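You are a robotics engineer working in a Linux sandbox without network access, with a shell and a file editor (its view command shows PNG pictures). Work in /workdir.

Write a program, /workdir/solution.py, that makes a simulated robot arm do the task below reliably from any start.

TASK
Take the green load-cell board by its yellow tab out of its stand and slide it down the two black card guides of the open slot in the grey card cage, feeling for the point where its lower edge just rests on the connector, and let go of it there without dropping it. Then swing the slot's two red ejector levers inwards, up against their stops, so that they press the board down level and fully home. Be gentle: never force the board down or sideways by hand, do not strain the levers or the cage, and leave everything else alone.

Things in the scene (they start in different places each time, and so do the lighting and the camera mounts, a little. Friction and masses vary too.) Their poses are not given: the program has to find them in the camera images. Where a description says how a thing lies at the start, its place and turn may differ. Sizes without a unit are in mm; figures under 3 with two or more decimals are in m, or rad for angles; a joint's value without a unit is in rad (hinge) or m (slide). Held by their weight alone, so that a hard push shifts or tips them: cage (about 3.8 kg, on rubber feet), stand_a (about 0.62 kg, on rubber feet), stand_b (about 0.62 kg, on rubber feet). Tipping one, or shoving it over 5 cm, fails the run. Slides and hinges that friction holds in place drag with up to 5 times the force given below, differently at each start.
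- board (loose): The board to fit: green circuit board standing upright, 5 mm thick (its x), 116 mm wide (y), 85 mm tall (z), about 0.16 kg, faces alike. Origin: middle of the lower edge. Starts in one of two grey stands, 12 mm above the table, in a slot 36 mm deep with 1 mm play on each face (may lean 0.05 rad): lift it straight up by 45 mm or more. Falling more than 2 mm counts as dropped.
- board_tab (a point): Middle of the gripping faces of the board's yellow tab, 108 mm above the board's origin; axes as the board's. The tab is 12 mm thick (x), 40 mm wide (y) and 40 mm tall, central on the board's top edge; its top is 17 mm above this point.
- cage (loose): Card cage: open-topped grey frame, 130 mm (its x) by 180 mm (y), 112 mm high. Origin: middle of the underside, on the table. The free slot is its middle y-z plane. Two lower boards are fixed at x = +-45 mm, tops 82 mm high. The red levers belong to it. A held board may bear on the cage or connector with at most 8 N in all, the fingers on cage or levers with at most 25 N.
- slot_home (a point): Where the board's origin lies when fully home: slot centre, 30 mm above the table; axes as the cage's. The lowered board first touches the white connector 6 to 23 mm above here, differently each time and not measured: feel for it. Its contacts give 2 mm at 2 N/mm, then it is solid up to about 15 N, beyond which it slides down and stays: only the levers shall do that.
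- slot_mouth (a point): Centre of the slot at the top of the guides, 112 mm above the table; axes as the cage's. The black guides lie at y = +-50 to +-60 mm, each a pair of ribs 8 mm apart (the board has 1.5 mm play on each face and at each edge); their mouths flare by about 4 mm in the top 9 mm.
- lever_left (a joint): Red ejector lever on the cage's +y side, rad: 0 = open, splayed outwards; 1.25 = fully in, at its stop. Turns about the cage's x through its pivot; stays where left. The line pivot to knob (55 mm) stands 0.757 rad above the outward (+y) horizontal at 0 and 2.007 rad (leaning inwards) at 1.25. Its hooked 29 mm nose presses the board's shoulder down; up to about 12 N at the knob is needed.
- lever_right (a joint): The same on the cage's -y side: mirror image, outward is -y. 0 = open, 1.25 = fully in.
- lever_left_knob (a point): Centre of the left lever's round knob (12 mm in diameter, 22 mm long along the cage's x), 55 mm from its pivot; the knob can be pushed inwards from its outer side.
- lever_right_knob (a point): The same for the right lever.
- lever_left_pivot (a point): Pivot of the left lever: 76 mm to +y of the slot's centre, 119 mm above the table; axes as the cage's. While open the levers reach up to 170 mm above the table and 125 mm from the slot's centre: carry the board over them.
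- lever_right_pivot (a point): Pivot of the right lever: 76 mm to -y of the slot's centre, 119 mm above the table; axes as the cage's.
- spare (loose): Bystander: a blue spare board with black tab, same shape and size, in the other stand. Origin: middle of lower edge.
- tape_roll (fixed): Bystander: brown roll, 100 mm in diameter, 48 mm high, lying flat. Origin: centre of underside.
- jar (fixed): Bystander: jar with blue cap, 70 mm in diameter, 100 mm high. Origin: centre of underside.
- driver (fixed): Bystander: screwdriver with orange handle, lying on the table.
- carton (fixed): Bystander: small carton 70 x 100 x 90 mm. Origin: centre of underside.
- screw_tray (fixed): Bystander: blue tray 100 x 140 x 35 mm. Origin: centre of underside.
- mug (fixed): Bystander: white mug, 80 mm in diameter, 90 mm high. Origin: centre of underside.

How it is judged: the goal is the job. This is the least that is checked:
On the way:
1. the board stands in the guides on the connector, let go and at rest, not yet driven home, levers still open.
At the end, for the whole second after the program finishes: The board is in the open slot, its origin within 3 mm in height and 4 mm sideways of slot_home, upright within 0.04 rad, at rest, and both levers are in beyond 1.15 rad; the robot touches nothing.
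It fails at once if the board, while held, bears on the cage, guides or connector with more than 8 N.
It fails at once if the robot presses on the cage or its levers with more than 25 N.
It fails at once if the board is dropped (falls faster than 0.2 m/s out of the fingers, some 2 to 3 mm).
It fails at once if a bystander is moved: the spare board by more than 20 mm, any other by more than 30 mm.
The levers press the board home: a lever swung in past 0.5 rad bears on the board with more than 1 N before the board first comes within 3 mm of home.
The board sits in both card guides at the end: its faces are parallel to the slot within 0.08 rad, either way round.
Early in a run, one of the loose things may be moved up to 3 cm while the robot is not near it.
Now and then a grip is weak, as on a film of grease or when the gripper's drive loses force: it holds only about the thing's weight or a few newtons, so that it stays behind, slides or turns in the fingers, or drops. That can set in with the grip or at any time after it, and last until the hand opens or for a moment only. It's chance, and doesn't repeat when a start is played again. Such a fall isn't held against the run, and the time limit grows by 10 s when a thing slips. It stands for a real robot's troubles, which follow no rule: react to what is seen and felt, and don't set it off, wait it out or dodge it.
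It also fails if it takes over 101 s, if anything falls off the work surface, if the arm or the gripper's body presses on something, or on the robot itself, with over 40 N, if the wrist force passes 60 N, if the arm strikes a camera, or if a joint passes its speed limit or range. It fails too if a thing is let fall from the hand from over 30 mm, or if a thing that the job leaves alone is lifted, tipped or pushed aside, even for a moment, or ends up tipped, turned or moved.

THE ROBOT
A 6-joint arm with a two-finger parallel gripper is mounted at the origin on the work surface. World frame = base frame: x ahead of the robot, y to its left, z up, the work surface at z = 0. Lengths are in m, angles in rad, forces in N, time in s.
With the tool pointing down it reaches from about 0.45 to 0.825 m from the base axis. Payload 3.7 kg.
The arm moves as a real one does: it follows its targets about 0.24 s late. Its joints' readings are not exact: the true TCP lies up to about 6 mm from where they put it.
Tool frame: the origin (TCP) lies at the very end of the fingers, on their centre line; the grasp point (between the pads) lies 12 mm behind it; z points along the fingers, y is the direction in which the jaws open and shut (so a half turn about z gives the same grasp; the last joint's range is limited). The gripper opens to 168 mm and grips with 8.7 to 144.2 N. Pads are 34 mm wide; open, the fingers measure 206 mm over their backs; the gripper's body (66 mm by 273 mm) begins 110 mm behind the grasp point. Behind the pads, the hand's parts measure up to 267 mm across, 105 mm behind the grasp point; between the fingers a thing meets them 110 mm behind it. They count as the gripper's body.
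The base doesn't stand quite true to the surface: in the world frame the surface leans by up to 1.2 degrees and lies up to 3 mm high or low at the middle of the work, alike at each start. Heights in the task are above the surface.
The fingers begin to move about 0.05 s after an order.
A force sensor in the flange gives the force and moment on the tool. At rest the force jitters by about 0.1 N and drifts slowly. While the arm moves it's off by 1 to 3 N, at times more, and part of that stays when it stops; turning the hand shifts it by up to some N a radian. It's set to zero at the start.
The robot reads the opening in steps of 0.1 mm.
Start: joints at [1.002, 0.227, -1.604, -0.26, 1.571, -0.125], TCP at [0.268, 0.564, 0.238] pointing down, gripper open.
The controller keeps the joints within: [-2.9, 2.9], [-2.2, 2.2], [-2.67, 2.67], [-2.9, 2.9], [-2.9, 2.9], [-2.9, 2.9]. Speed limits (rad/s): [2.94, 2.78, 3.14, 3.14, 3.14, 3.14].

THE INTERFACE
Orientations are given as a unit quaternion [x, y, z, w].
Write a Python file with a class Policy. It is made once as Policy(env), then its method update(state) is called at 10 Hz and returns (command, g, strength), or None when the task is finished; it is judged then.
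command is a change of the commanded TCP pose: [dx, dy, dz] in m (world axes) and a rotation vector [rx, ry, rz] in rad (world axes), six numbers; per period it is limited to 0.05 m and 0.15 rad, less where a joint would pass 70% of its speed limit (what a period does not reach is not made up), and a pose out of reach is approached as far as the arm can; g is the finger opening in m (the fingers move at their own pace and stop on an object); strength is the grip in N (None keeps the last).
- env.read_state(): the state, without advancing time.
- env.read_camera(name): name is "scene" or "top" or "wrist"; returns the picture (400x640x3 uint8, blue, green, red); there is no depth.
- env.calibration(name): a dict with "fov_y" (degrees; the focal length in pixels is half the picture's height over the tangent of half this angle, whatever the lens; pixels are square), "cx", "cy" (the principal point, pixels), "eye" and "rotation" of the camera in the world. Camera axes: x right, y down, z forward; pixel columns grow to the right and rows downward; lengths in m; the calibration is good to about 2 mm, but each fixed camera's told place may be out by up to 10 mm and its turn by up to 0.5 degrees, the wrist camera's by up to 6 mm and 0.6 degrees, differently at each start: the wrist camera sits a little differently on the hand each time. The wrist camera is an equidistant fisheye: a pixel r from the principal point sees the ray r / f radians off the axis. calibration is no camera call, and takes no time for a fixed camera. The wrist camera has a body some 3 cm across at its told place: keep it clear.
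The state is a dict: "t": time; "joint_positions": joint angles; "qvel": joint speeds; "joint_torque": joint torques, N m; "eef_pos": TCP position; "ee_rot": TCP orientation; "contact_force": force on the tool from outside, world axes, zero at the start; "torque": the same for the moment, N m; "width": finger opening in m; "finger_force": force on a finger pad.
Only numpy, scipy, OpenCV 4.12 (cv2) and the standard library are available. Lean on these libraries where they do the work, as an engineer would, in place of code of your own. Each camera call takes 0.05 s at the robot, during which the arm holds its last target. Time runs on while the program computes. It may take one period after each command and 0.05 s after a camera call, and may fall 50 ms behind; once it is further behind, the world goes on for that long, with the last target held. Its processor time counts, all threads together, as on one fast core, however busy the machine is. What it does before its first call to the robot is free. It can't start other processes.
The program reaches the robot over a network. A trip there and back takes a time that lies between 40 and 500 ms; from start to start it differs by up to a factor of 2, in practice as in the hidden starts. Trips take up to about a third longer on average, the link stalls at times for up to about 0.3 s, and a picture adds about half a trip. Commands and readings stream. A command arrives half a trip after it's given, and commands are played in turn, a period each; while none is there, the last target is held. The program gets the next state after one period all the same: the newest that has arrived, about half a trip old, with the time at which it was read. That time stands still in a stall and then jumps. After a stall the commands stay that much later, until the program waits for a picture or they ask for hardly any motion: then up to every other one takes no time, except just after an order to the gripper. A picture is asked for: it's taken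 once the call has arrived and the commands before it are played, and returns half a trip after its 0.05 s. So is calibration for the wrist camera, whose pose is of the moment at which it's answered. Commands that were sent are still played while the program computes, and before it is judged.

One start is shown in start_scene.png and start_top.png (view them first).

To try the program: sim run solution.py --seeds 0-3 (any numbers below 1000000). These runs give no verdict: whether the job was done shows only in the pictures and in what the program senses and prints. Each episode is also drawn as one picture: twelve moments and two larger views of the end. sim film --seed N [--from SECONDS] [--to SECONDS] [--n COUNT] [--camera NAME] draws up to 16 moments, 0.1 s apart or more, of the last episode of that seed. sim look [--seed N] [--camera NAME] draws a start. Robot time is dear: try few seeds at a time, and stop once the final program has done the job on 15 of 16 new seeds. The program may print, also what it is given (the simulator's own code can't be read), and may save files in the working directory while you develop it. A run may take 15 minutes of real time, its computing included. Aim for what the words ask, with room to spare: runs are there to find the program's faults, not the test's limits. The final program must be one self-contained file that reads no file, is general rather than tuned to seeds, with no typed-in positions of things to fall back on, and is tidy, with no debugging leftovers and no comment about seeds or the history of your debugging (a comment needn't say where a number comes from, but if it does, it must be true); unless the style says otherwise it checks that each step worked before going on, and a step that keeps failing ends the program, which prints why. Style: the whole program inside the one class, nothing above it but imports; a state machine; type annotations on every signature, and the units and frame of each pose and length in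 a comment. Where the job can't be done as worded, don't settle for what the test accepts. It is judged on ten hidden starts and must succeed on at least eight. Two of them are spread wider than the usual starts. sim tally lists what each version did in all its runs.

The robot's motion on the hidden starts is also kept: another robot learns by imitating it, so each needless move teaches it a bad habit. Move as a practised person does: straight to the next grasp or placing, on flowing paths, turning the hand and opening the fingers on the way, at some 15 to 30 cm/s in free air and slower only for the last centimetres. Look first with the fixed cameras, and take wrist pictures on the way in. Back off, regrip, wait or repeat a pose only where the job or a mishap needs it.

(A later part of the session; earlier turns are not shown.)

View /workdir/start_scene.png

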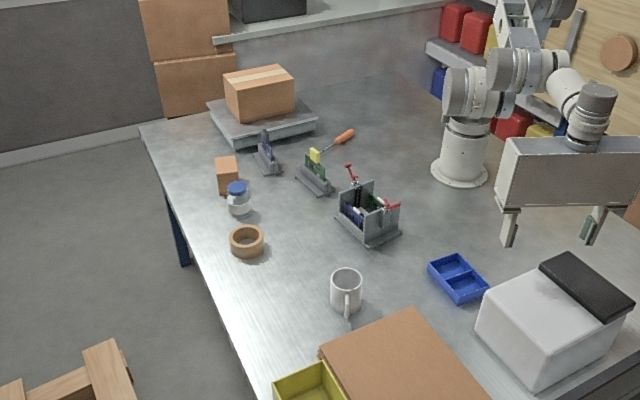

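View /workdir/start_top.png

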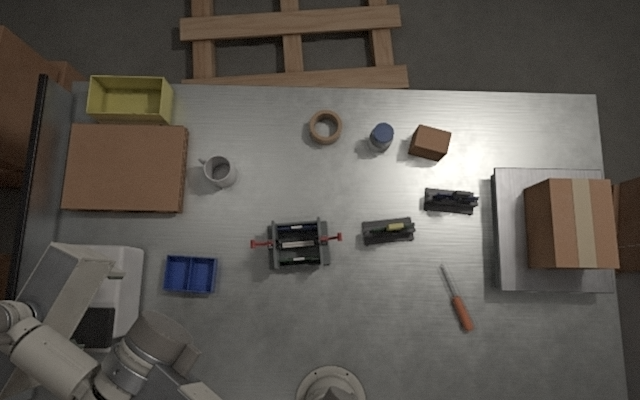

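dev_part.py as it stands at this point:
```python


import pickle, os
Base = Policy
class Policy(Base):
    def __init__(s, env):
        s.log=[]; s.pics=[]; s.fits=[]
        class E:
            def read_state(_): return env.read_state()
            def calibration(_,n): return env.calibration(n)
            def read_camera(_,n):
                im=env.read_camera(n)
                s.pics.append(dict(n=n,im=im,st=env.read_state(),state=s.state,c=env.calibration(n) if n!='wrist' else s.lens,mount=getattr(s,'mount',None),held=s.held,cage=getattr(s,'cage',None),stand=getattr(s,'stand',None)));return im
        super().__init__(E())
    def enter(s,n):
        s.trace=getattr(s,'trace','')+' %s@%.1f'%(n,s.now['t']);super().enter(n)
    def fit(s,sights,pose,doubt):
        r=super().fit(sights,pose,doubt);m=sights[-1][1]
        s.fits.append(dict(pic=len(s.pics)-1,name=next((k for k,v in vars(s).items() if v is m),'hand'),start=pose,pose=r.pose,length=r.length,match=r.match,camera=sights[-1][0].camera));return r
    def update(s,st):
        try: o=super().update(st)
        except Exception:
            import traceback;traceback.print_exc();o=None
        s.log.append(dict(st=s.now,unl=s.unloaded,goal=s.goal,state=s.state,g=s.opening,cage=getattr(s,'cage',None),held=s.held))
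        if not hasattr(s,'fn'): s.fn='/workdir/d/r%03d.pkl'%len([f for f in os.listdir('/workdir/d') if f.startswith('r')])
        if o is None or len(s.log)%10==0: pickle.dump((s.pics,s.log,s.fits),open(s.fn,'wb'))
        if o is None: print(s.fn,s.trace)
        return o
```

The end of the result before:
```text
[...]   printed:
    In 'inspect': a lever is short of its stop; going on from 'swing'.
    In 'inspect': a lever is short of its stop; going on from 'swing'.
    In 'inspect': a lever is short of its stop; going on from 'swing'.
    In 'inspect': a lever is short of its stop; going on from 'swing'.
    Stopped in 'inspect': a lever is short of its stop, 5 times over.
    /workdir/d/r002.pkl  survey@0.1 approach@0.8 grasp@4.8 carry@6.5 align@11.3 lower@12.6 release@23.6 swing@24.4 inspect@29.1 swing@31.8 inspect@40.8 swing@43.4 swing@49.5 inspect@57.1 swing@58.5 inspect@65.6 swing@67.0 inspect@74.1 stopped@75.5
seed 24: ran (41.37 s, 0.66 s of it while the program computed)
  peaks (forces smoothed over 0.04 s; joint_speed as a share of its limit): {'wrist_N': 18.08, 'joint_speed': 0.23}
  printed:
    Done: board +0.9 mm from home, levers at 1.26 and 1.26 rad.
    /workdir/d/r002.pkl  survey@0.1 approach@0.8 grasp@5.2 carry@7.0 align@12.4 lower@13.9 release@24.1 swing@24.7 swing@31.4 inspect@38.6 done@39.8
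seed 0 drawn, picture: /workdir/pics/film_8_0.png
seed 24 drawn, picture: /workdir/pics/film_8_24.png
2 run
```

```bash
cd /workdir; python3 - <<'E'
d=open('dev_part.py').read()
d=d.replace("""        if not hasattr(s,'fn'): s.fn='/workdir/d/r%03d.pkl'%len([f for f in os.listdir('/workdir/d') if f.startswith('r')])
""","""        k=0
        while not hasattr(s,'fn'):
            try: open('/workdir/d/r%03d.pkl'%k,'x').close(); s.fn='/workdir/d/r%03d.pkl'%k
            except FileExistsError: k+=1
""").replace("len(s.log)%10==0","len(s.log)%20==0")
open('dev_part.py','w').write(d)
E
python3 an.py 2; python3 an.py 2 22.8 30 | cut -c1-140;  python3 an.py 2 34 40 | cut -c1-140
```

View /workdir/d/v0.png

```text
0 cage_ [492.16 227.79   2.95] [ 10.     0.   999.95] d [-0.38 -0.    0.37] [ 0.    0.   -1.97] len 1.1 match 0.95
0 stand [492.07 -94.27   7.9 ] [ 10.    -0.   999.95] d [-0.45  1.4   5.32] [ 0.   -0.   17.59] len 0.5 match 0.62
2 hand [-2.57  1.24 -1.18] [ -0.82  -4.07 999.99] d [-0.1   0.01 -0.03] [ 4.07 -0.82 -1.52] len 0.0 match 0.70
2 stand [491.46 -96.88   2.15] [  7.82   0.05 999.97] d [-1.61 -2.13 -0.44] [ -0.95  -1.96 -18.75] len -2.5 match 0.28
2 stand [ 490.9  -104.06   -0.28] [  3.93  12.88 999.91] d [-0.59 -1.33 -1.33] [-14.24   0.01  -6.01] len 1.1 match 0.68
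3 board [494.99 228.55 203.15] [  4.49  -2.29 999.99] d [0.3  1.03 1.03] [ 2.9  -4.61  1.3 ] len 0.0 match 0.75
3 board [494.88 228.83 203.84] [  5.32  -1.95 999.98] d [ 0.42  0.89 -0.25] [ 8.5  -3.92  0.81] len 0.0 match 0.72
3 cage_ [491.16 232.98   1.41] [ 12.23  -0.4  999.93] d [-2.47  4.66 -1.18] [-0.26  2.25 22.88] len -2.1 match 0.28
3 cage_ [491.06 203.64   2.78] [  9.37  -0.   999.96] d [0.24 0.6  2.93] [ 0.18 -0.6  -1.95] len 1.2 match 0.88
4 board [492.94 204.19 122.75] [  4.19  -0.93 999.99] d [0.29 0.06 0.08] [ 0.81 -4.05  1.38] len 0.0 match 0.74
4 board [493.69 206.23 120.81] [ -1.95 -30.42 999.54] d [ 0.33 -2.05 -0.26] [-15.03  -1.32   1.08] len 0.0 match 0.68
4 cage_ [491.43 204.23   3.3 ] [  8.47  -1.36 999.96] d [0.18 0.67 0.52] [ 1.56 -0.46 -1.18] len 1.3 match 0.82
5 board [489.6  202.26  46.34] [ 22.3   24.3  999.46] d [-0.76 -3.32 -1.04] [-28.6    5.66  -4.66] len 0.0 match 0.77
6 cage_ [490.79 203.35   2.01] [ 10.43  -1.42 999.94] d [-0.35 -1.02 -1.29] [ -0.53   1.89 -14.31] len -0.3 match 0.38
6 cage_ [486.75 190.77   2.31] [ 11.89  -2.63 999.93] d [-0.3  -0.4  -2.99] [ 0.22  3.64 -2.3 ] len -1.7 match 0.75
6 hand [487.15 192.15   1.4 ] [  8.38 -14.15 999.86] d [-0.    1.44 -0.91] [12.04 -0.    0.  ] len 0.0 match 0.88
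6 hand [486.75 190.77   2.31] [ 11.89  -2.63 999.93] d [0. 0. 0.] [-0.  0. -0.] len 0.0 match 0.00
7 cage_ [485.95 189.9    1.97] [ 14.75  -2.86 999.89] d [-0.5  -1.07 -0.34] [ -0.63   2.81 -11.86] len -3.2 match 0.39
7 cage_ [481.78 176.55   1.83] [ 16.03  -3.55 999.87] d [ 0.05 -0.44 -3.3 ] [-0.32  4.24  3.15] len -3.6 match 0.71
7 hand [482.25 178.17   0.76] [ 11.94 -17.15 999.78] d [-0.    1.7  -1.07] [14.2  0.  -0. ] len 0.0 match 0.69
7 hand [481.78 176.55   1.83] [ 16.03  -3.55 999.87] d [-0.  0. -0.] [0. 0. 0.] len 0.0 match 0.00
8 cage_ [480.38 174.65   2.72] [ 21.    -4.73 999.77] d [-0.8  -2.22  0.87] [-0.29  5.09  3.91] len -5.1 match 0.83
8 hand [480.92 176.55   1.47] [ 16.28 -20.6  999.66] d [-0.    1.98 -1.24] [16.55  0.   -0.  ] len 0.0 match 0.69
8 hand [480.38 174.65   2.72] [ 21.    -4.73 999.77] d [0. 0. 0.] [-0. -0.  0.] len 0.0 match 0.00
9 cage_ [480.35 174.62   2.28] [ 20.69  -4.91 999.77] d [-0.01 -0.04 -0.44] [ 0.26 -0.25 -1.85] len -2.1 match 0.72
9 hand [481.19 177.56   0.37] [ 13.37 -29.36 999.48] d [ 0.    3.06 -1.9 ] [25.52 -0.    0.  ] len 0.0 match 0.94
9 hand [480.35 174.62   2.28] [ 20.69  -4.91 999.77] d [ 0.  0. -0.] [-0.  0. -0.] len 0.0 match 0.00
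10 cage_ [480.48 174.6    2.58] [ 19.85  -5.28 999.79] d [0.13 0.02 0.3 ] [ 0.6  -0.7   0.72] len -3.2 match 0.73
10 hand [480.92 176.14   1.57] [ 16.03 -18.07 999.71] d [-0.    1.59 -1.  ] [13.35  0.   -0.  ] len 0.0 match 0.88
10 hand [480.48 174.6    2.58] [ 19.85  -5.28 999.79] d [ 0. -0.  0.] [-0. -0.  0.] len 0.0 match 0.00
22.87 lower tcp [  0.21  -0.71 134.27] lead [-0.15 -0.46 -1.97] bz 43.5 F [0.06 0.61 0.85] T [-2.32 -0.25  0.29] w 11.9 24.9
22.98 lower tcp [  0.25  -0.68 134.03] lead [-0.19 -0.49 -2.02] bz 43.2 F [-0.49  0.14  1.35] T [-6.22  4.   -0.5 ] w 11.9 24.9
23.07 lower tcp [  0.26  -0.7  133.71] lead [-0.19 -0.47 -0.4 ] bz 42.9 F [-0.33 -0.46  2.14] T [-9.49  9.59 -0.8 ] w 11.9 24.9
23.18 lower tcp [  0.28  -0.69 133.43] lead [-0.21 -0.49 -0.12] bz 42.6 F [-0.89 -0.26  2.23] T [-11.37  14.75  -1.55] w 11.9 24.9
23.27 lower tcp [  0.29  -0.66 133.17] lead [-0.23 -0.51  0.14] bz 42.4 F [-0.92 -0.05  2.62] T [-12.23  17.79  -2.66] w 11.9 24.9
23.38 lower tcp [  0.27  -0.69 133.01] lead [-0.21 -0.48  0.3 ] bz 42.2 F [-0.69  0.27  3.06] T [-4.71 13.16 -0.55] w 11.9 24.9
23.48 lower tcp [  0.21  -0.72 132.98] lead [-0.14 -0.45  0.34] bz 42.2 F [-0.1   0.79  3.16] T [16.11 -2.01  0.25] w 11.9 24.9
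23.57 releas tcp [  0.01  -0.85 132.89] lead [ 0.06 -0.32  0.42] bz 42.1 F [1.2  0.79 3.07] T [ 21.95 -48.73   4.68] w 11.9 24.9
23.68 releas tcp [ -0.05  -0.96 133.12] lead [ 0.11 -0.21  0.2 ] bz 42.3 F [0.82 0.19 2.69] T [ 11.28 -54.45   4.22] w 11.9 24.9
23.77 releas tcp [ -0.03  -0.95 133.34] lead [ 0.1  -0.22 -0.02] bz 42.5 F [0.06 0.29 2.61] T [13.13 -9.79 -1.77] w 12.2 1.8
24.36 swing tcp [  0.17  -0.81 133.82] lead [-0.11 -0.36  2.13] bz 43.0 F [0. 0. 0.] T [0. 0. 0.] w 32.0 0.0
24.45 swing tcp [  0.19  -0.8  133.83] lead [-0.15 -0.37 15.41] bz 43.0 F [ 0.21 -0.16  0.04] T [-0.5   0.46  0.67] w 32.0 0.0
24.55 swing tcp [  0.2   -0.82 133.82] lead [-0.18 -0.35 35.82] bz 43.0 F [ 0.29 -0.13 -0.1 ] T [-0.44  2.42 -0.36] w 32.0 0.0
24.65 swing tcp [  0.09  -0.88 134.14] lead [-0.02  0.23 49.64] bz 43.3 F [-0.3  -0.02 -0.04] T [0.34 0.12 0.09] w 32.0 0.0
24.75 swing tcp [ -0.5   -1.23 136.69] lead [ 1.14  4.88 50.32] bz 45.9 F [-1.03 -0.47 -2.14] T [0.45 2.58 0.41] w 32.0 0.0
24.85 swing tcp [ -0.58  -1.23 146.07] lead [ 2.51 15.73 40.94] bz 55.3 F [ 0.23 -0.04 -2.62] T [-1.07  3.07  0.1 ] w 32.0 0.0
24.95 swing tcp [  0.42  -0.55 161.69] lead [ 3.15 33.33 25.34] bz 70.9 F [-0.27  0.13 -0.55] T [-3.41  3.9   0.68] w 32.0 0.0
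25.06 swing tcp [  1.78   1.31 177.64] lead [ 3.01 56.02  9.4 ] bz 86.8 F [ 0.21 -0.43  1.16] T [-9.33  5.07  0.95] w 32.0 0.0
25.13 swing tcp [  2.34   4.09 184.13] lead [ 2.48 80.66  2.9 ] bz 93.3 F [ 0.01 -1.36  1.26] T [-11.72   4.38   1.02] w 32.0 0.0
25.26 swing tcp [  3.05  14.39 187.77] lead [ 0.6  95.71 -0.74] bz 97.0 F [ 0.5  -3.11  1.13] T [-21.62   6.6    0.84] w 32.0 0.0
25.35 swing tcp [  3.9   28.01 187.93] lead [ -1.9  101.47  -0.91] bz 97.1 F [-1.78 -2.73  0.51] T [-18.27   4.41   1.41] w 32.0 0.0
25.45 swing tcp [  4.97  48.36 187.97] lead [-4.3  92.86 -0.96] bz 97.2 F [-0.42 -1.46 -0.24] T [-13.56   1.71   1.32] w 32.0 0.0
25.55 swing tcp [  5.27  72.34 187.74] lead [-5.19 73.56 -3.19] bz 96.9 F [ 1.24 -0.98 -0.63] T [-3.65  1.13  1.1 ] w 32.0 0.0
25.65 swing tcp [  4.31  96.31 186.9 ] lead [ -4.31  50.17 -13.07] bz 96.1 F [-0.08  0.35 -0.22] T [ 7.77 -0.52  0.92] w 30.9 0.0
25.76 swing tcp [  2.45 118.28 185.89] lead [ -2.45  28.2  -27.54] bz 95.1 F [-0.49  1.6   1.82] T [15.52  2.68  1.89] w 17.6 0.0
25.86 swing tcp [  0.85 132.64 184.89] lead [ -0.85  13.84 -36.62] bz 94.1 F [-0.27  1.36  0.62] T [16.85  7.44  1.33] w 3.7 0.0
25.96 swing tcp [  0.01 140.57 182.17] lead [ -0.01   5.9  -35.9 ] bz 91.4 F [-0.1   0.17  2.  ] T [9.77 5.64 0.74] w 0.4 0.0
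26.05 swing tcp [  0.93 144.46 177.06] lead [ -0.93   1.02 -30.75] bz 86.3 F [-0.47 -0.35  2.47] T [5.9  3.23 1.62] w 0.4 0.0
26.15 swing tcp [  1.19 145.68 166.35] lead [ -1.19  -2.2  -20.04] bz 75.6 F [ 0.81 -0.48  0.4 ] T [1.18 4.02 0.65] w 0.4 0.0
26.26 swing tcp [  0.31 145.4  154.41] lead [-0.31 -4.92 -8.1 ] bz 63.6 F [-0.28 -0.21 -1.  ] T [-1.15  5.09  0.46] w 0.4 0.0
26.35 swing tcp [  0.04 145.55 149.4 ] lead [-0.04 -8.07 -1.89] bz 58.6 F [ 0.08 -0.38 -0.55] T [0.26 4.37 0.28] w 0.4 0.0
26.46 swing tcp [  0.16 145.65 148.02] lead [ -0.16 -11.17   2.79] bz 57.2 F [-0.2  -0.11  0.76] T [-0.68  1.77  0.62] w 0.4 0.0
26.55 swing tcp [ -0.29 144.82 147.31] lead [  0.29 -13.34   6.31] bz 56.5 F [-0.35  0.36  0.1 ] T [3.46 6.44 1.65] w 0.4 0.0
26.66 swing tcp [ -0.42 142.3  147.14] lead [  0.42 -13.82   8.88] bz 56.3 F [-0.7   1.17  0.47] T [ 1.54  5.2  -0.11] w 0.4 0.0
26.76 swing tcp [ -0.64 140.4  148.45] lead [  0.67 -14.92   8.65] bz 57.7 F [ 2.08  7.62 -5.47] T [226.75 -57.19   4.  ] w 0.4 4.0
26.85 swing tcp [ -0.49 138.35 150.77] lead [  0.52 -15.87   8.27] bz 60.0 F [-0.28  8.2  -4.59] T [233.71 -25.69   1.92] w 0.4 4.1
26.92 swing tcp [ -0.49 136.54 152.57] lead [  0.52 -17.06   8.14] bz 61.8 F [ 0.51  8.95 -4.65] T [231.43 -19.82   2.32] w 0.4 4.1
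26.92 swing tcp [ -0.49 136.54 152.57] lead [  0.52 -17.06   8.14] bz 61.8 F [ 0.51  8.95 -4.65] T [231.43 -19.82   2.32] w 0.4 4.1
27.16 swing tcp [ -0.43 129.8  158.16] lead [  0.46 -13.32   4.16] bz 67.4 F [ 0.21  9.13 -2.35] T [258.3   -5.2   -0.76] w 0.4 4.6
27.25 swing tcp [ -0.37 127.57 159.77] lead [  0.41 -14.09   3.84] bz 69.0 F [-0.12  8.68 -3.21] T [240.36   9.35  -1.13] w 0.4 4.3
27.34 swing tcp [ -0.38 126.03 160.72] lead [  0.41 -15.55   3.82] bz 69.9 F [-0.07 10.31 -2.07] T [257.27   3.18  -0.31] w 0.4 4.6
27.45 swing tcp [ -0.45 123.99 161.89] lead [  0.48 -16.51   3.57] bz 71.1 F [ 0.34 10.49 -0.42] T [272.63  -5.97  -0.49] w 0.4 4.9
27.56 swing tcp [ -0.43 121.12 163.43] lead [  0.46 -16.64   2.8 ] bz 72.6 F [-0.02  9.93 -1.38] T [261.75  -3.52   0.23] w 0.4 4.7
27.64 swing tcp [ -0.42 118.74 164.59] lead [  0.45 -17.26   2.21] bz 73.8 F [-0.59  9.83 -1.24] T [256.35  -1.69  -0.53] w 0.4 4.6
27.75 swing tcp [ -0.41 115.53 165.86] lead [  0.44 -17.05   1.36] bz 75.1 F [-0.49  9.43 -0.67] T [256.03   7.19  -0.49] w 0.4 4.6
27.86 swing tcp [ -0.37 112.36 167.01] lead [  0.4  -16.88   0.44] bz 76.2 F [-0.7   9.53 -0.68] T [257.2   10.91  -1.12] w 0.4 4.6
27.95 swing tcp [ -0.41 109.6  167.73] lead [  0.45 -17.12  -0.21] bz 76.9 F [-0.55  9.06 -0.48] T [254.03   9.04   0.15] w 0.4 4.6
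28.06 swing tcp [ -0.41 106.39 168.49] lead [  0.44 -16.91  -1.06] bz 77.7 F [-0.    9.75 -0.24] T [261.16  10.45   0.34] w 0.4 4.7
28.14 swing tcp [ -0.42 103.93 168.93] lead [  0.45 -17.45  -1.72] bz 78.1 F [ 0.21 11.36 -1.38] T [282.04  -1.07   0.75] w 0.4 5.0
28.26 swing tcp [ -0.63 100.71 169.43] lead [  0.68 -17.23  -2.55] bz 78.6 F [ 1.74 14.54 -2.16] T [397.33 -74.76   3.59] w 0.4 7.1
28.34 swing tcp [ -0.82  98.33 169.54] lead [  0.88 -17.33  -3.16] bz 78.7 F [ 1.2  13.57 -1.9 ] T [355.03 -42.13   1.57] w 0.4 6.3
28.42 swing tcp [ -0.98  96.13 169.47] lead [  1.04 -16.87  -3.46] bz 78.7 F [-0.25 13.88 -0.72] T [378.87 -12.65   0.77] w 0.4 6.7
28.42 swing tcp [ -0.98  96.13 169.47] lead [  1.04 -16.87  -3.46] bz 78.7 F [-0.25 13.88 -0.72] T [378.87 -12.65   0.77] w 0.4 6.7
28.42 swing tcp [ -0.98  96.13 169.47] lead [  1.04 -16.87  -3.46] bz 78.7 F [-0.25 13.88 -0.72] T [378.87 -12.65   0.77] w 0.4 6.7
28.75 swing tcp [ -0.9   87.39 169.43] lead [ 0.95 -9.39 -3.7 ] bz 78.6 F [-1.19 14.38  2.12] T [389.64  17.74  -0.35] w 0.4 7.1
28.86 swing tcp [ -0.81  86.05 169.4 ] lead [ 0.87  1.   -3.67] bz 78.6 F [-1.13 15.5   2.96] T [404.35  21.33  -1.96] w 0.4 7.3
28.95 swing tcp [ -0.76  85.38 169.42] lead [ 0.82  4.67 -3.69] bz 78.6 F [-1.27 15.8   5.12] T [410.36  31.37  -1.44] w 0.4 7.5
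29.05 swing tcp [ -0.73  84.63 169.42] lead [ 0.79  7.42 -3.69] bz 78.6 F [-1.81 15.63  5.8 ] T [408.96  40.83  -1.77] w 0.4 7.5
29.15 inspec tcp [ -0.7   84.17 169.45] lead [ 0.75  7.52 -2.22] bz 78.7 F [-1.68 14.73  6.14] T [394.53  52.75  -2.78] w 0.4 7.3
29.25 inspec tcp [ -0.21  84.67 169.16] lead [0.25 5.21 5.56] bz 78.4 F [-3.17  3.48  3.21] T [93.91 76.   -2.26] w 0.4 1.9
29.34 inspec tcp [  0.59  85.69 167.8 ] lead [-0.57  1.47 18.21] bz 77.0 F [-0.23  0.12  0.89] T [-7.56  2.87  0.73] w 0.4 0.0
29.45 inspec tcp [  0.32  88.87 166.41] lead [-0.32 -3.51 27.09] bz 75.6 F [-0.23  0.17  0.25] T [1.6  3.09 0.93] w 0.4 0.0
29.56 inspec tcp [ -0.13  90.64 166.43] lead [ 0.13 -5.64 28.57] bz 75.6 F [-0.68  0.27 -0.75] T [2.34 6.67 1.27] w 0.4 0.0
29.65 inspec tcp [ -0.53  90.44 168.66] lead [ 0.63 -6.04 26.34] bz 77.9 F [ 0.03  0.35 -2.35] T [ 0.92 -0.59  1.6 ] w 0.4 0.0
29.74 inspec tcp [ -0.83  89.7  175.  ] lead [ 1.56 -9.13 20.01] bz 84.2 F [-0.05  1.21 -1.28] T [ 3.34  4.89 -0.07] w 0.4 0.0
29.85 inspec tcp [  0.13  88.42 185.74] lead [  1.98 -16.96   9.28] bz 94.9 F [ 0.1   1.01 -0.27] T [-1.41  3.86  1.01] w 0.4 0.0
29.95 inspec tcp [  0.81  87.22 192.71] lead [  3.24 -30.99   2.32] bz 101.9 F [-0.17  0.55  0.58] T [-2.96  3.7   0.63] w 0.4 0.0
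34.08 swing tcp [  0.34 103.96 170.31] lead [-0.34 -8.56 -2.3 ] bz 79.5 F [ 0.23 -0.42  0.19] T [-0.88 -1.53  1.14] w 0.4 0.0
34.19 swing tcp [  0.2  103.92 168.68] lead [ -0.2  -11.53  -0.73] bz 77.9 F [ 0.07 -0.52  0.53] T [-1.92 -2.55  1.6 ] w 0.4 0.0
34.29 swing tcp [ -0.3  103.31 167.91] lead [  0.3  -13.91  -0.17] bz 77.1 F [0.04 0.01 0.04] T [ 2.83 -1.74 -0.13] w 0.4 0.0
34.39 swing tcp [ -0.48 101.37 167.89] lead [  0.48 -14.97  -0.53] bz 77.1 F [-0.08 -0.53 -0.35] T [ 0.36 -3.7   0.74] w 0.4 0.0
34.50 swing tcp [ -0.31  98.7  168.49] lead [  0.31 -15.28  -1.4 ] bz 77.7 F [ 0.71  8.13 -3.48] T [237.67 -16.08   0.43] w 0.4 4.3
34.59 swing tcp [ -0.97  97.53 168.9 ] lead [  0.97 -16.48  -2.24] bz 78.1 F [ 0.37 12.38 -5.95] T [358.07 -16.17  -0.7 ] w 0.4 6.2
34.69 swing tcp [ -1.39  94.79 168.6 ] lead [  1.39 -15.21  -2.5 ] bz 77.8 F [-0.14  9.34 -3.6 ] T [272.48  -3.56  -0.87] w 0.4 4.9
34.79 swing tcp [ -1.33  92.11 168.62] lead [  1.33 -13.78  -2.73] bz 77.8 F [ 0.   12.86 -4.03] T [344.9    3.69  -1.84] w 0.4 6.2
34.89 swing tcp [ -1.2   89.32 168.6 ] lead [  1.2  -11.91  -2.97] bz 77.8 F [-0.75 13.67 -3.12] T [359.08   8.83  -1.71] w 0.4 6.4
35.00 swing tcp [ -1.02  86.61 168.56] lead [ 1.02 -9.82 -3.19] bz 77.8 F [-0.58 12.92 -2.25] T [364.59  13.55  -2.03] w 0.4 6.6
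35.09 swing tcp [ -0.94  84.96 168.47] lead [ 0.94 -8.63 -3.2 ] bz 77.7 F [ 0.04 13.58 -0.18] T [380.85  16.78  -1.89] w 0.4 6.9
35.19 swing tcp [ -0.8   83.6  168.45] lead [ 0.8  -7.64 -3.24] bz 77.7 F [-0.88 14.2   1.75] T [389.72  24.79  -1.89] w 0.4 7.2
35.30 swing tcp [ -0.74  82.53 168.41] lead [ 0.7  -6.85 -3.3 ] bz 77.6 F [-2.29 14.05  4.23] T [390.55  45.07  -3.1 ] w 0.4 7.3
35.39 swing tcp [ -0.67  81.88 168.42] lead [ 0.6  -6.48 -3.38] bz 77.6 F [-2.09 14.22  5.18] T [389.97  59.02  -4.55] w 0.4 7.3
35.49 swing tcp [ -0.64  81.36 168.38] lead [ 0.53 -6.23 -3.46] bz 77.6 F [-2.42 13.9   6.25] T [387.03  71.36  -3.91] w 0.4 7.3
35.59 swing tcp [ -0.62  80.94 168.36] lead [ 0.45 -6.09 -3.54] bz 77.6 F [-2.77 13.76  7.14] T [385.48  80.03  -4.65] w 0.4 7.3
35.70 swing tcp [ -0.61  80.61 168.35] lead [ 0.38 -6.05 -3.61] bz 77.6 F [-3.15 13.92  7.81] T [383.99  83.92  -5.71] w 0.4 7.3
35.80 swing tcp [ -0.59  80.33 168.34] lead [ 0.29 -6.05 -3.69] bz 77.6 F [-3.16 13.96  8.29] T [382.2   89.46  -4.67] w 0.4 7.2
35.89 swing tcp [ -0.59  80.08 168.32] lead [ 0.22 -6.07 -3.73] bz 77.5 F [-3.43 13.91  9.09] T [379.72  92.28  -5.23] w 0.4 7.2
35.98 swing tcp [ -0.59  79.86 168.27] lead [ 0.15 -6.13 -3.75] bz 77.5 F [-3.31 13.61  9.54] T [379.47  92.25  -4.24] w 0.4 7.2
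36.09 swing tcp [ -0.58  79.58 168.27] lead [ 0.08 -6.14 -3.75] bz 77.5 F [-3.33 14.04 10.15] T [377.58  91.66  -5.16] w 0.4 7.2
36.17 swing tcp [ -0.58  79.37 168.27] lead [ 0.01 -6.2  -3.78] bz 77.5 F [-3.14 13.91 10.47] T [377.02  88.36  -5.2 ] w 0.4 7.2
36.30 swing tcp [ -0.62  79.06 168.23] lead [-0.01 -6.17 -3.76] bz 77.4 F [-2.84 14.09 10.52] T [376.09  83.37  -4.1 ] w 0.4 7.2
36.39 swing tcp [ -0.64  78.81 168.21] lead [-0.04 -6.2  -3.79] bz 77.4 F [-2.67 13.91 10.6 ] T [374.77  76.62  -4.35] w 0.4 7.2
36.50 swing tcp [ -0.66  78.5  168.22] lead [-0.06 -6.18 -3.81] bz 77.4 F [-2.31 14.06 10.6 ] T [371.93  66.19  -3.25] w 0.4 7.1
36.59 swing tcp [ -0.69  78.25 168.2 ] lead [-0.06 -6.21 -3.81] bz 77.4 F [-2.09 14.19 10.72] T [374.07  58.76  -3.29] w 0.4 7.1
36.68 swing tcp [ -0.72  78.02 168.23] lead [-0.06 -6.26 -3.94] bz 77.4 F [-1.93 13.93 10.18] T [375.25  48.84  -2.6 ] w 0.4 7.1
36.80 swing tcp [ -0.73  77.66 168.19] lead [-0.07 -6.17 -3.95] bz 77.4 F [-1.58 14.03 10.35] T [373.75  40.65  -1.13] w 0.4 7.1
36.89 swing tcp [ -0.74  77.41 168.18] lead [-0.06 -6.21 -4.01] bz 77.4 F [-1.17 14.02 10.33] T [374.49  33.24  -1.7 ] w 0.4 7.1
36.99 swing tcp [ -0.77  77.12 168.16] lead [-0.03 -6.2  -4.05] bz 77.4 F [-0.82 14.15 10.24] T [372.97  27.71  -1.38] w 0.4 7.1
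37.09 swing tcp [ -0.76  76.85 168.14] lead [-0.04 -6.21 -4.12] bz 77.4 F [-0.81 13.99 10.39] T [370.31  26.89  -0.89] w 0.4 7.1
37.19 swing tcp [ -0.77  76.6  168.12] lead [-0.03 -6.23 -4.18] bz 77.3 F [-0.6  13.74 10.67] T [370.41  25.32  -0.49] w 0.4 7.1
37.29 swing tcp [ -0.77  76.31 168.07] lead [-0.03 -6.22 -4.19] bz 77.3 F [-0.82 13.63 10.96] T [367.66  28.03  -1.53] w 0.4 7.0
37.40 swing tcp [ -0.74  76.01 168.04] lead [-0.06 -6.21 -4.22] bz 77.3 F [-0.75 13.54 11.29] T [365.04  30.87  -0.83] w 0.4 7.0
37.50 swing tcp [ -0.75  75.76 168.  ] lead [-0.05 -6.24 -4.25] bz 77.2 F [-0.65 13.14 11.62] T [362.18  35.7   -1.7 ] w 0.4 7.0
37.60 swing tcp [ -0.72  75.51 167.96] lead [-0.08 -6.26 -4.23] bz 77.2 F [-1.1  13.44 10.84] T [363.49  33.01  -1.26] w 0.4 7.0
37.70 swing tcp [ -0.7   75.23 167.92] lead [-0.11 -6.26 -4.27] bz 77.1 F [-1.13 13.02 11.8 ] T [359.22  37.92  -1.85] w 0.4 6.9
37.77 swing tcp [ -0.72  75.03 167.87] lead [-0.1  -6.35 -4.25] bz 77.1 F [-1.39 12.88 12.25] T [354.57  41.    -2.37] w 0.4 6.9
37.90 swing tcp [ -0.68  74.67 167.83] lead [-0.16 -6.27 -4.22] bz 77.1 F [-1.71 12.74 12.9 ] T [350.03  45.99  -1.01] w 0.4 6.8
37.99 swing tcp [ -0.69  74.42 167.76] lead [-0.16 -6.29 -4.13] bz 77.0 F [-1.29 13.16 12.09] T [351.32  39.8   -2.01] w 0.4 6.8
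38.09 swing tcp [ -0.69  74.11 167.69] lead [-0.17 -6.27 -4.08] bz 76.9 F [-1.46 13.04 12.46] T [349.38  44.34  -1.59] w 0.4 6.7
38.19 swing tcp [ -0.69  73.86 167.69] lead [-0.18 -6.29 -4.14] bz 76.9 F [-1.18 12.66 12.42] T [347.54  41.68  -1.74] w 0.4 6.7
38.30 swing tcp [ -0.71  73.53 167.61] lead [-0.15 -6.25 -4.05] bz 76.8 F [-0.84 13.04 11.91] T [346.7   36.9   -2.28] w 0.4 6.7
38.38 swing tcp [ -0.72  73.34 167.62] lead [-0.15 -6.33 -4.15] bz 76.8 F [-0.69 12.64 11.89] T [347.41  32.85  -1.51] w 0.4 6.7
38.49 swing tcp [ -0.72  72.97 167.58] lead [-0.15 -6.24 -4.1 ] bz 76.8 F [-0.67 13.   11.87] T [347.41  28.33  -1.84] w 0.4 6.7
38.60 swing tcp [ -0.72  72.66 167.55] lead [-0.14 -6.22 -4.12] bz 76.8 F [-0.83 12.97 11.48] T [345.68  26.44  -1.27] w 0.4 6.7
38.69 swing tcp [ -0.72  72.41 167.54] lead [-0.15 -6.25 -4.17] bz 76.8 F [-0.52 13.04 11.19] T [346.09  24.75  -1.14] w 0.4 6.7
38.79 swing tcp [ -0.74  72.13 167.47] lead [-0.12 -6.25 -4.19] bz 76.7 F [-0.36 12.75 11.56] T [344.71  23.36  -0.89] w 0.4 6.6
38.88 swing tcp [ -0.74  71.84 167.4 ] lead [-0.12 -6.23 -4.2 ] bz 76.6 F [-0.62 12.63 11.31] T [343.85  22.35  -1.05] w 0.4 6.6
38.99 swing tcp [ -0.73  71.54 167.39] lead [-0.14 -6.22 -4.17] bz 76.6 F [-0.66 13.32 11.36] T [343.76  20.96  -2.14] w 0.4 6.6
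39.09 swing tcp [ -0.73  71.26 167.33] lead [-0.14 -6.22 -4.17] bz 76.5 F [-0.84 13.4  11.51] T [342.97  22.58  -2.97] w 0.4 6.6
39.18 swing tcp [ -0.73  70.99 167.27] lead [-0.14 -6.23 -4.2 ] bz 76.5 F [-1.12 13.18 11.74] T [341.19  26.27  -2.41] w 0.4 6.5
39.30 swing tcp [ -0.7   70.69 167.23] lead [-0.18 -6.2  -4.38] bz 76.4 F [-1.19 13.04 11.8 ] T [337.66  30.08  -2.34] w 0.4 6.5
39.39 swing tcp [ -0.71  70.41 167.19] lead [-0.17 -6.21 -4.5 ] bz 76.4 F [-1.2  13.26 11.79] T [338.04  29.22  -2.05] w 0.4 6.5
39.49 swing tcp [ -0.72  70.1  167.1 ] lead [-0.17 -6.17 -4.67] bz 76.3 F [-1.11 12.86 11.61] T [337.18  28.87  -2.91] w 0.4 6.5
39.58 swing tcp [ -0.73  69.87 167.05] lead [-0.16 -6.22 -4.76] bz 76.3 F [-0.96 13.22 11.58] T [335.48  31.91  -2.14] w 0.4 6.4
39.70 swing tcp [ -0.67  69.52 166.95] lead [-0.22 -6.15 -4.93] bz 76.2 F [-1.08 12.8  12.39] T [330.73  34.38  -2.35] w 0.4 6.4
39.78 swing tcp [ -0.66  69.32 166.86] lead [-0.25 -6.24 -5.11] bz 76.1 F [-1.71 12.35 13.11] T [323.74  43.86  -2.7 ] w 0.4 6.3
39.90 swing tcp [ -0.63  68.94 166.62] lead [-0.28 -6.14 -4.97] bz 75.8 F [-1.05 13.01 12.28] T [329.1   36.02  -2.27] w 0.4 6.3
39.99 swing tcp [ -0.63  68.65 166.41] lead [-0.28 -6.12 -4.91] bz 75.6 F [-0.89 12.91 12.04] T [328.27  31.52  -0.95] w 0.4 6.3
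```

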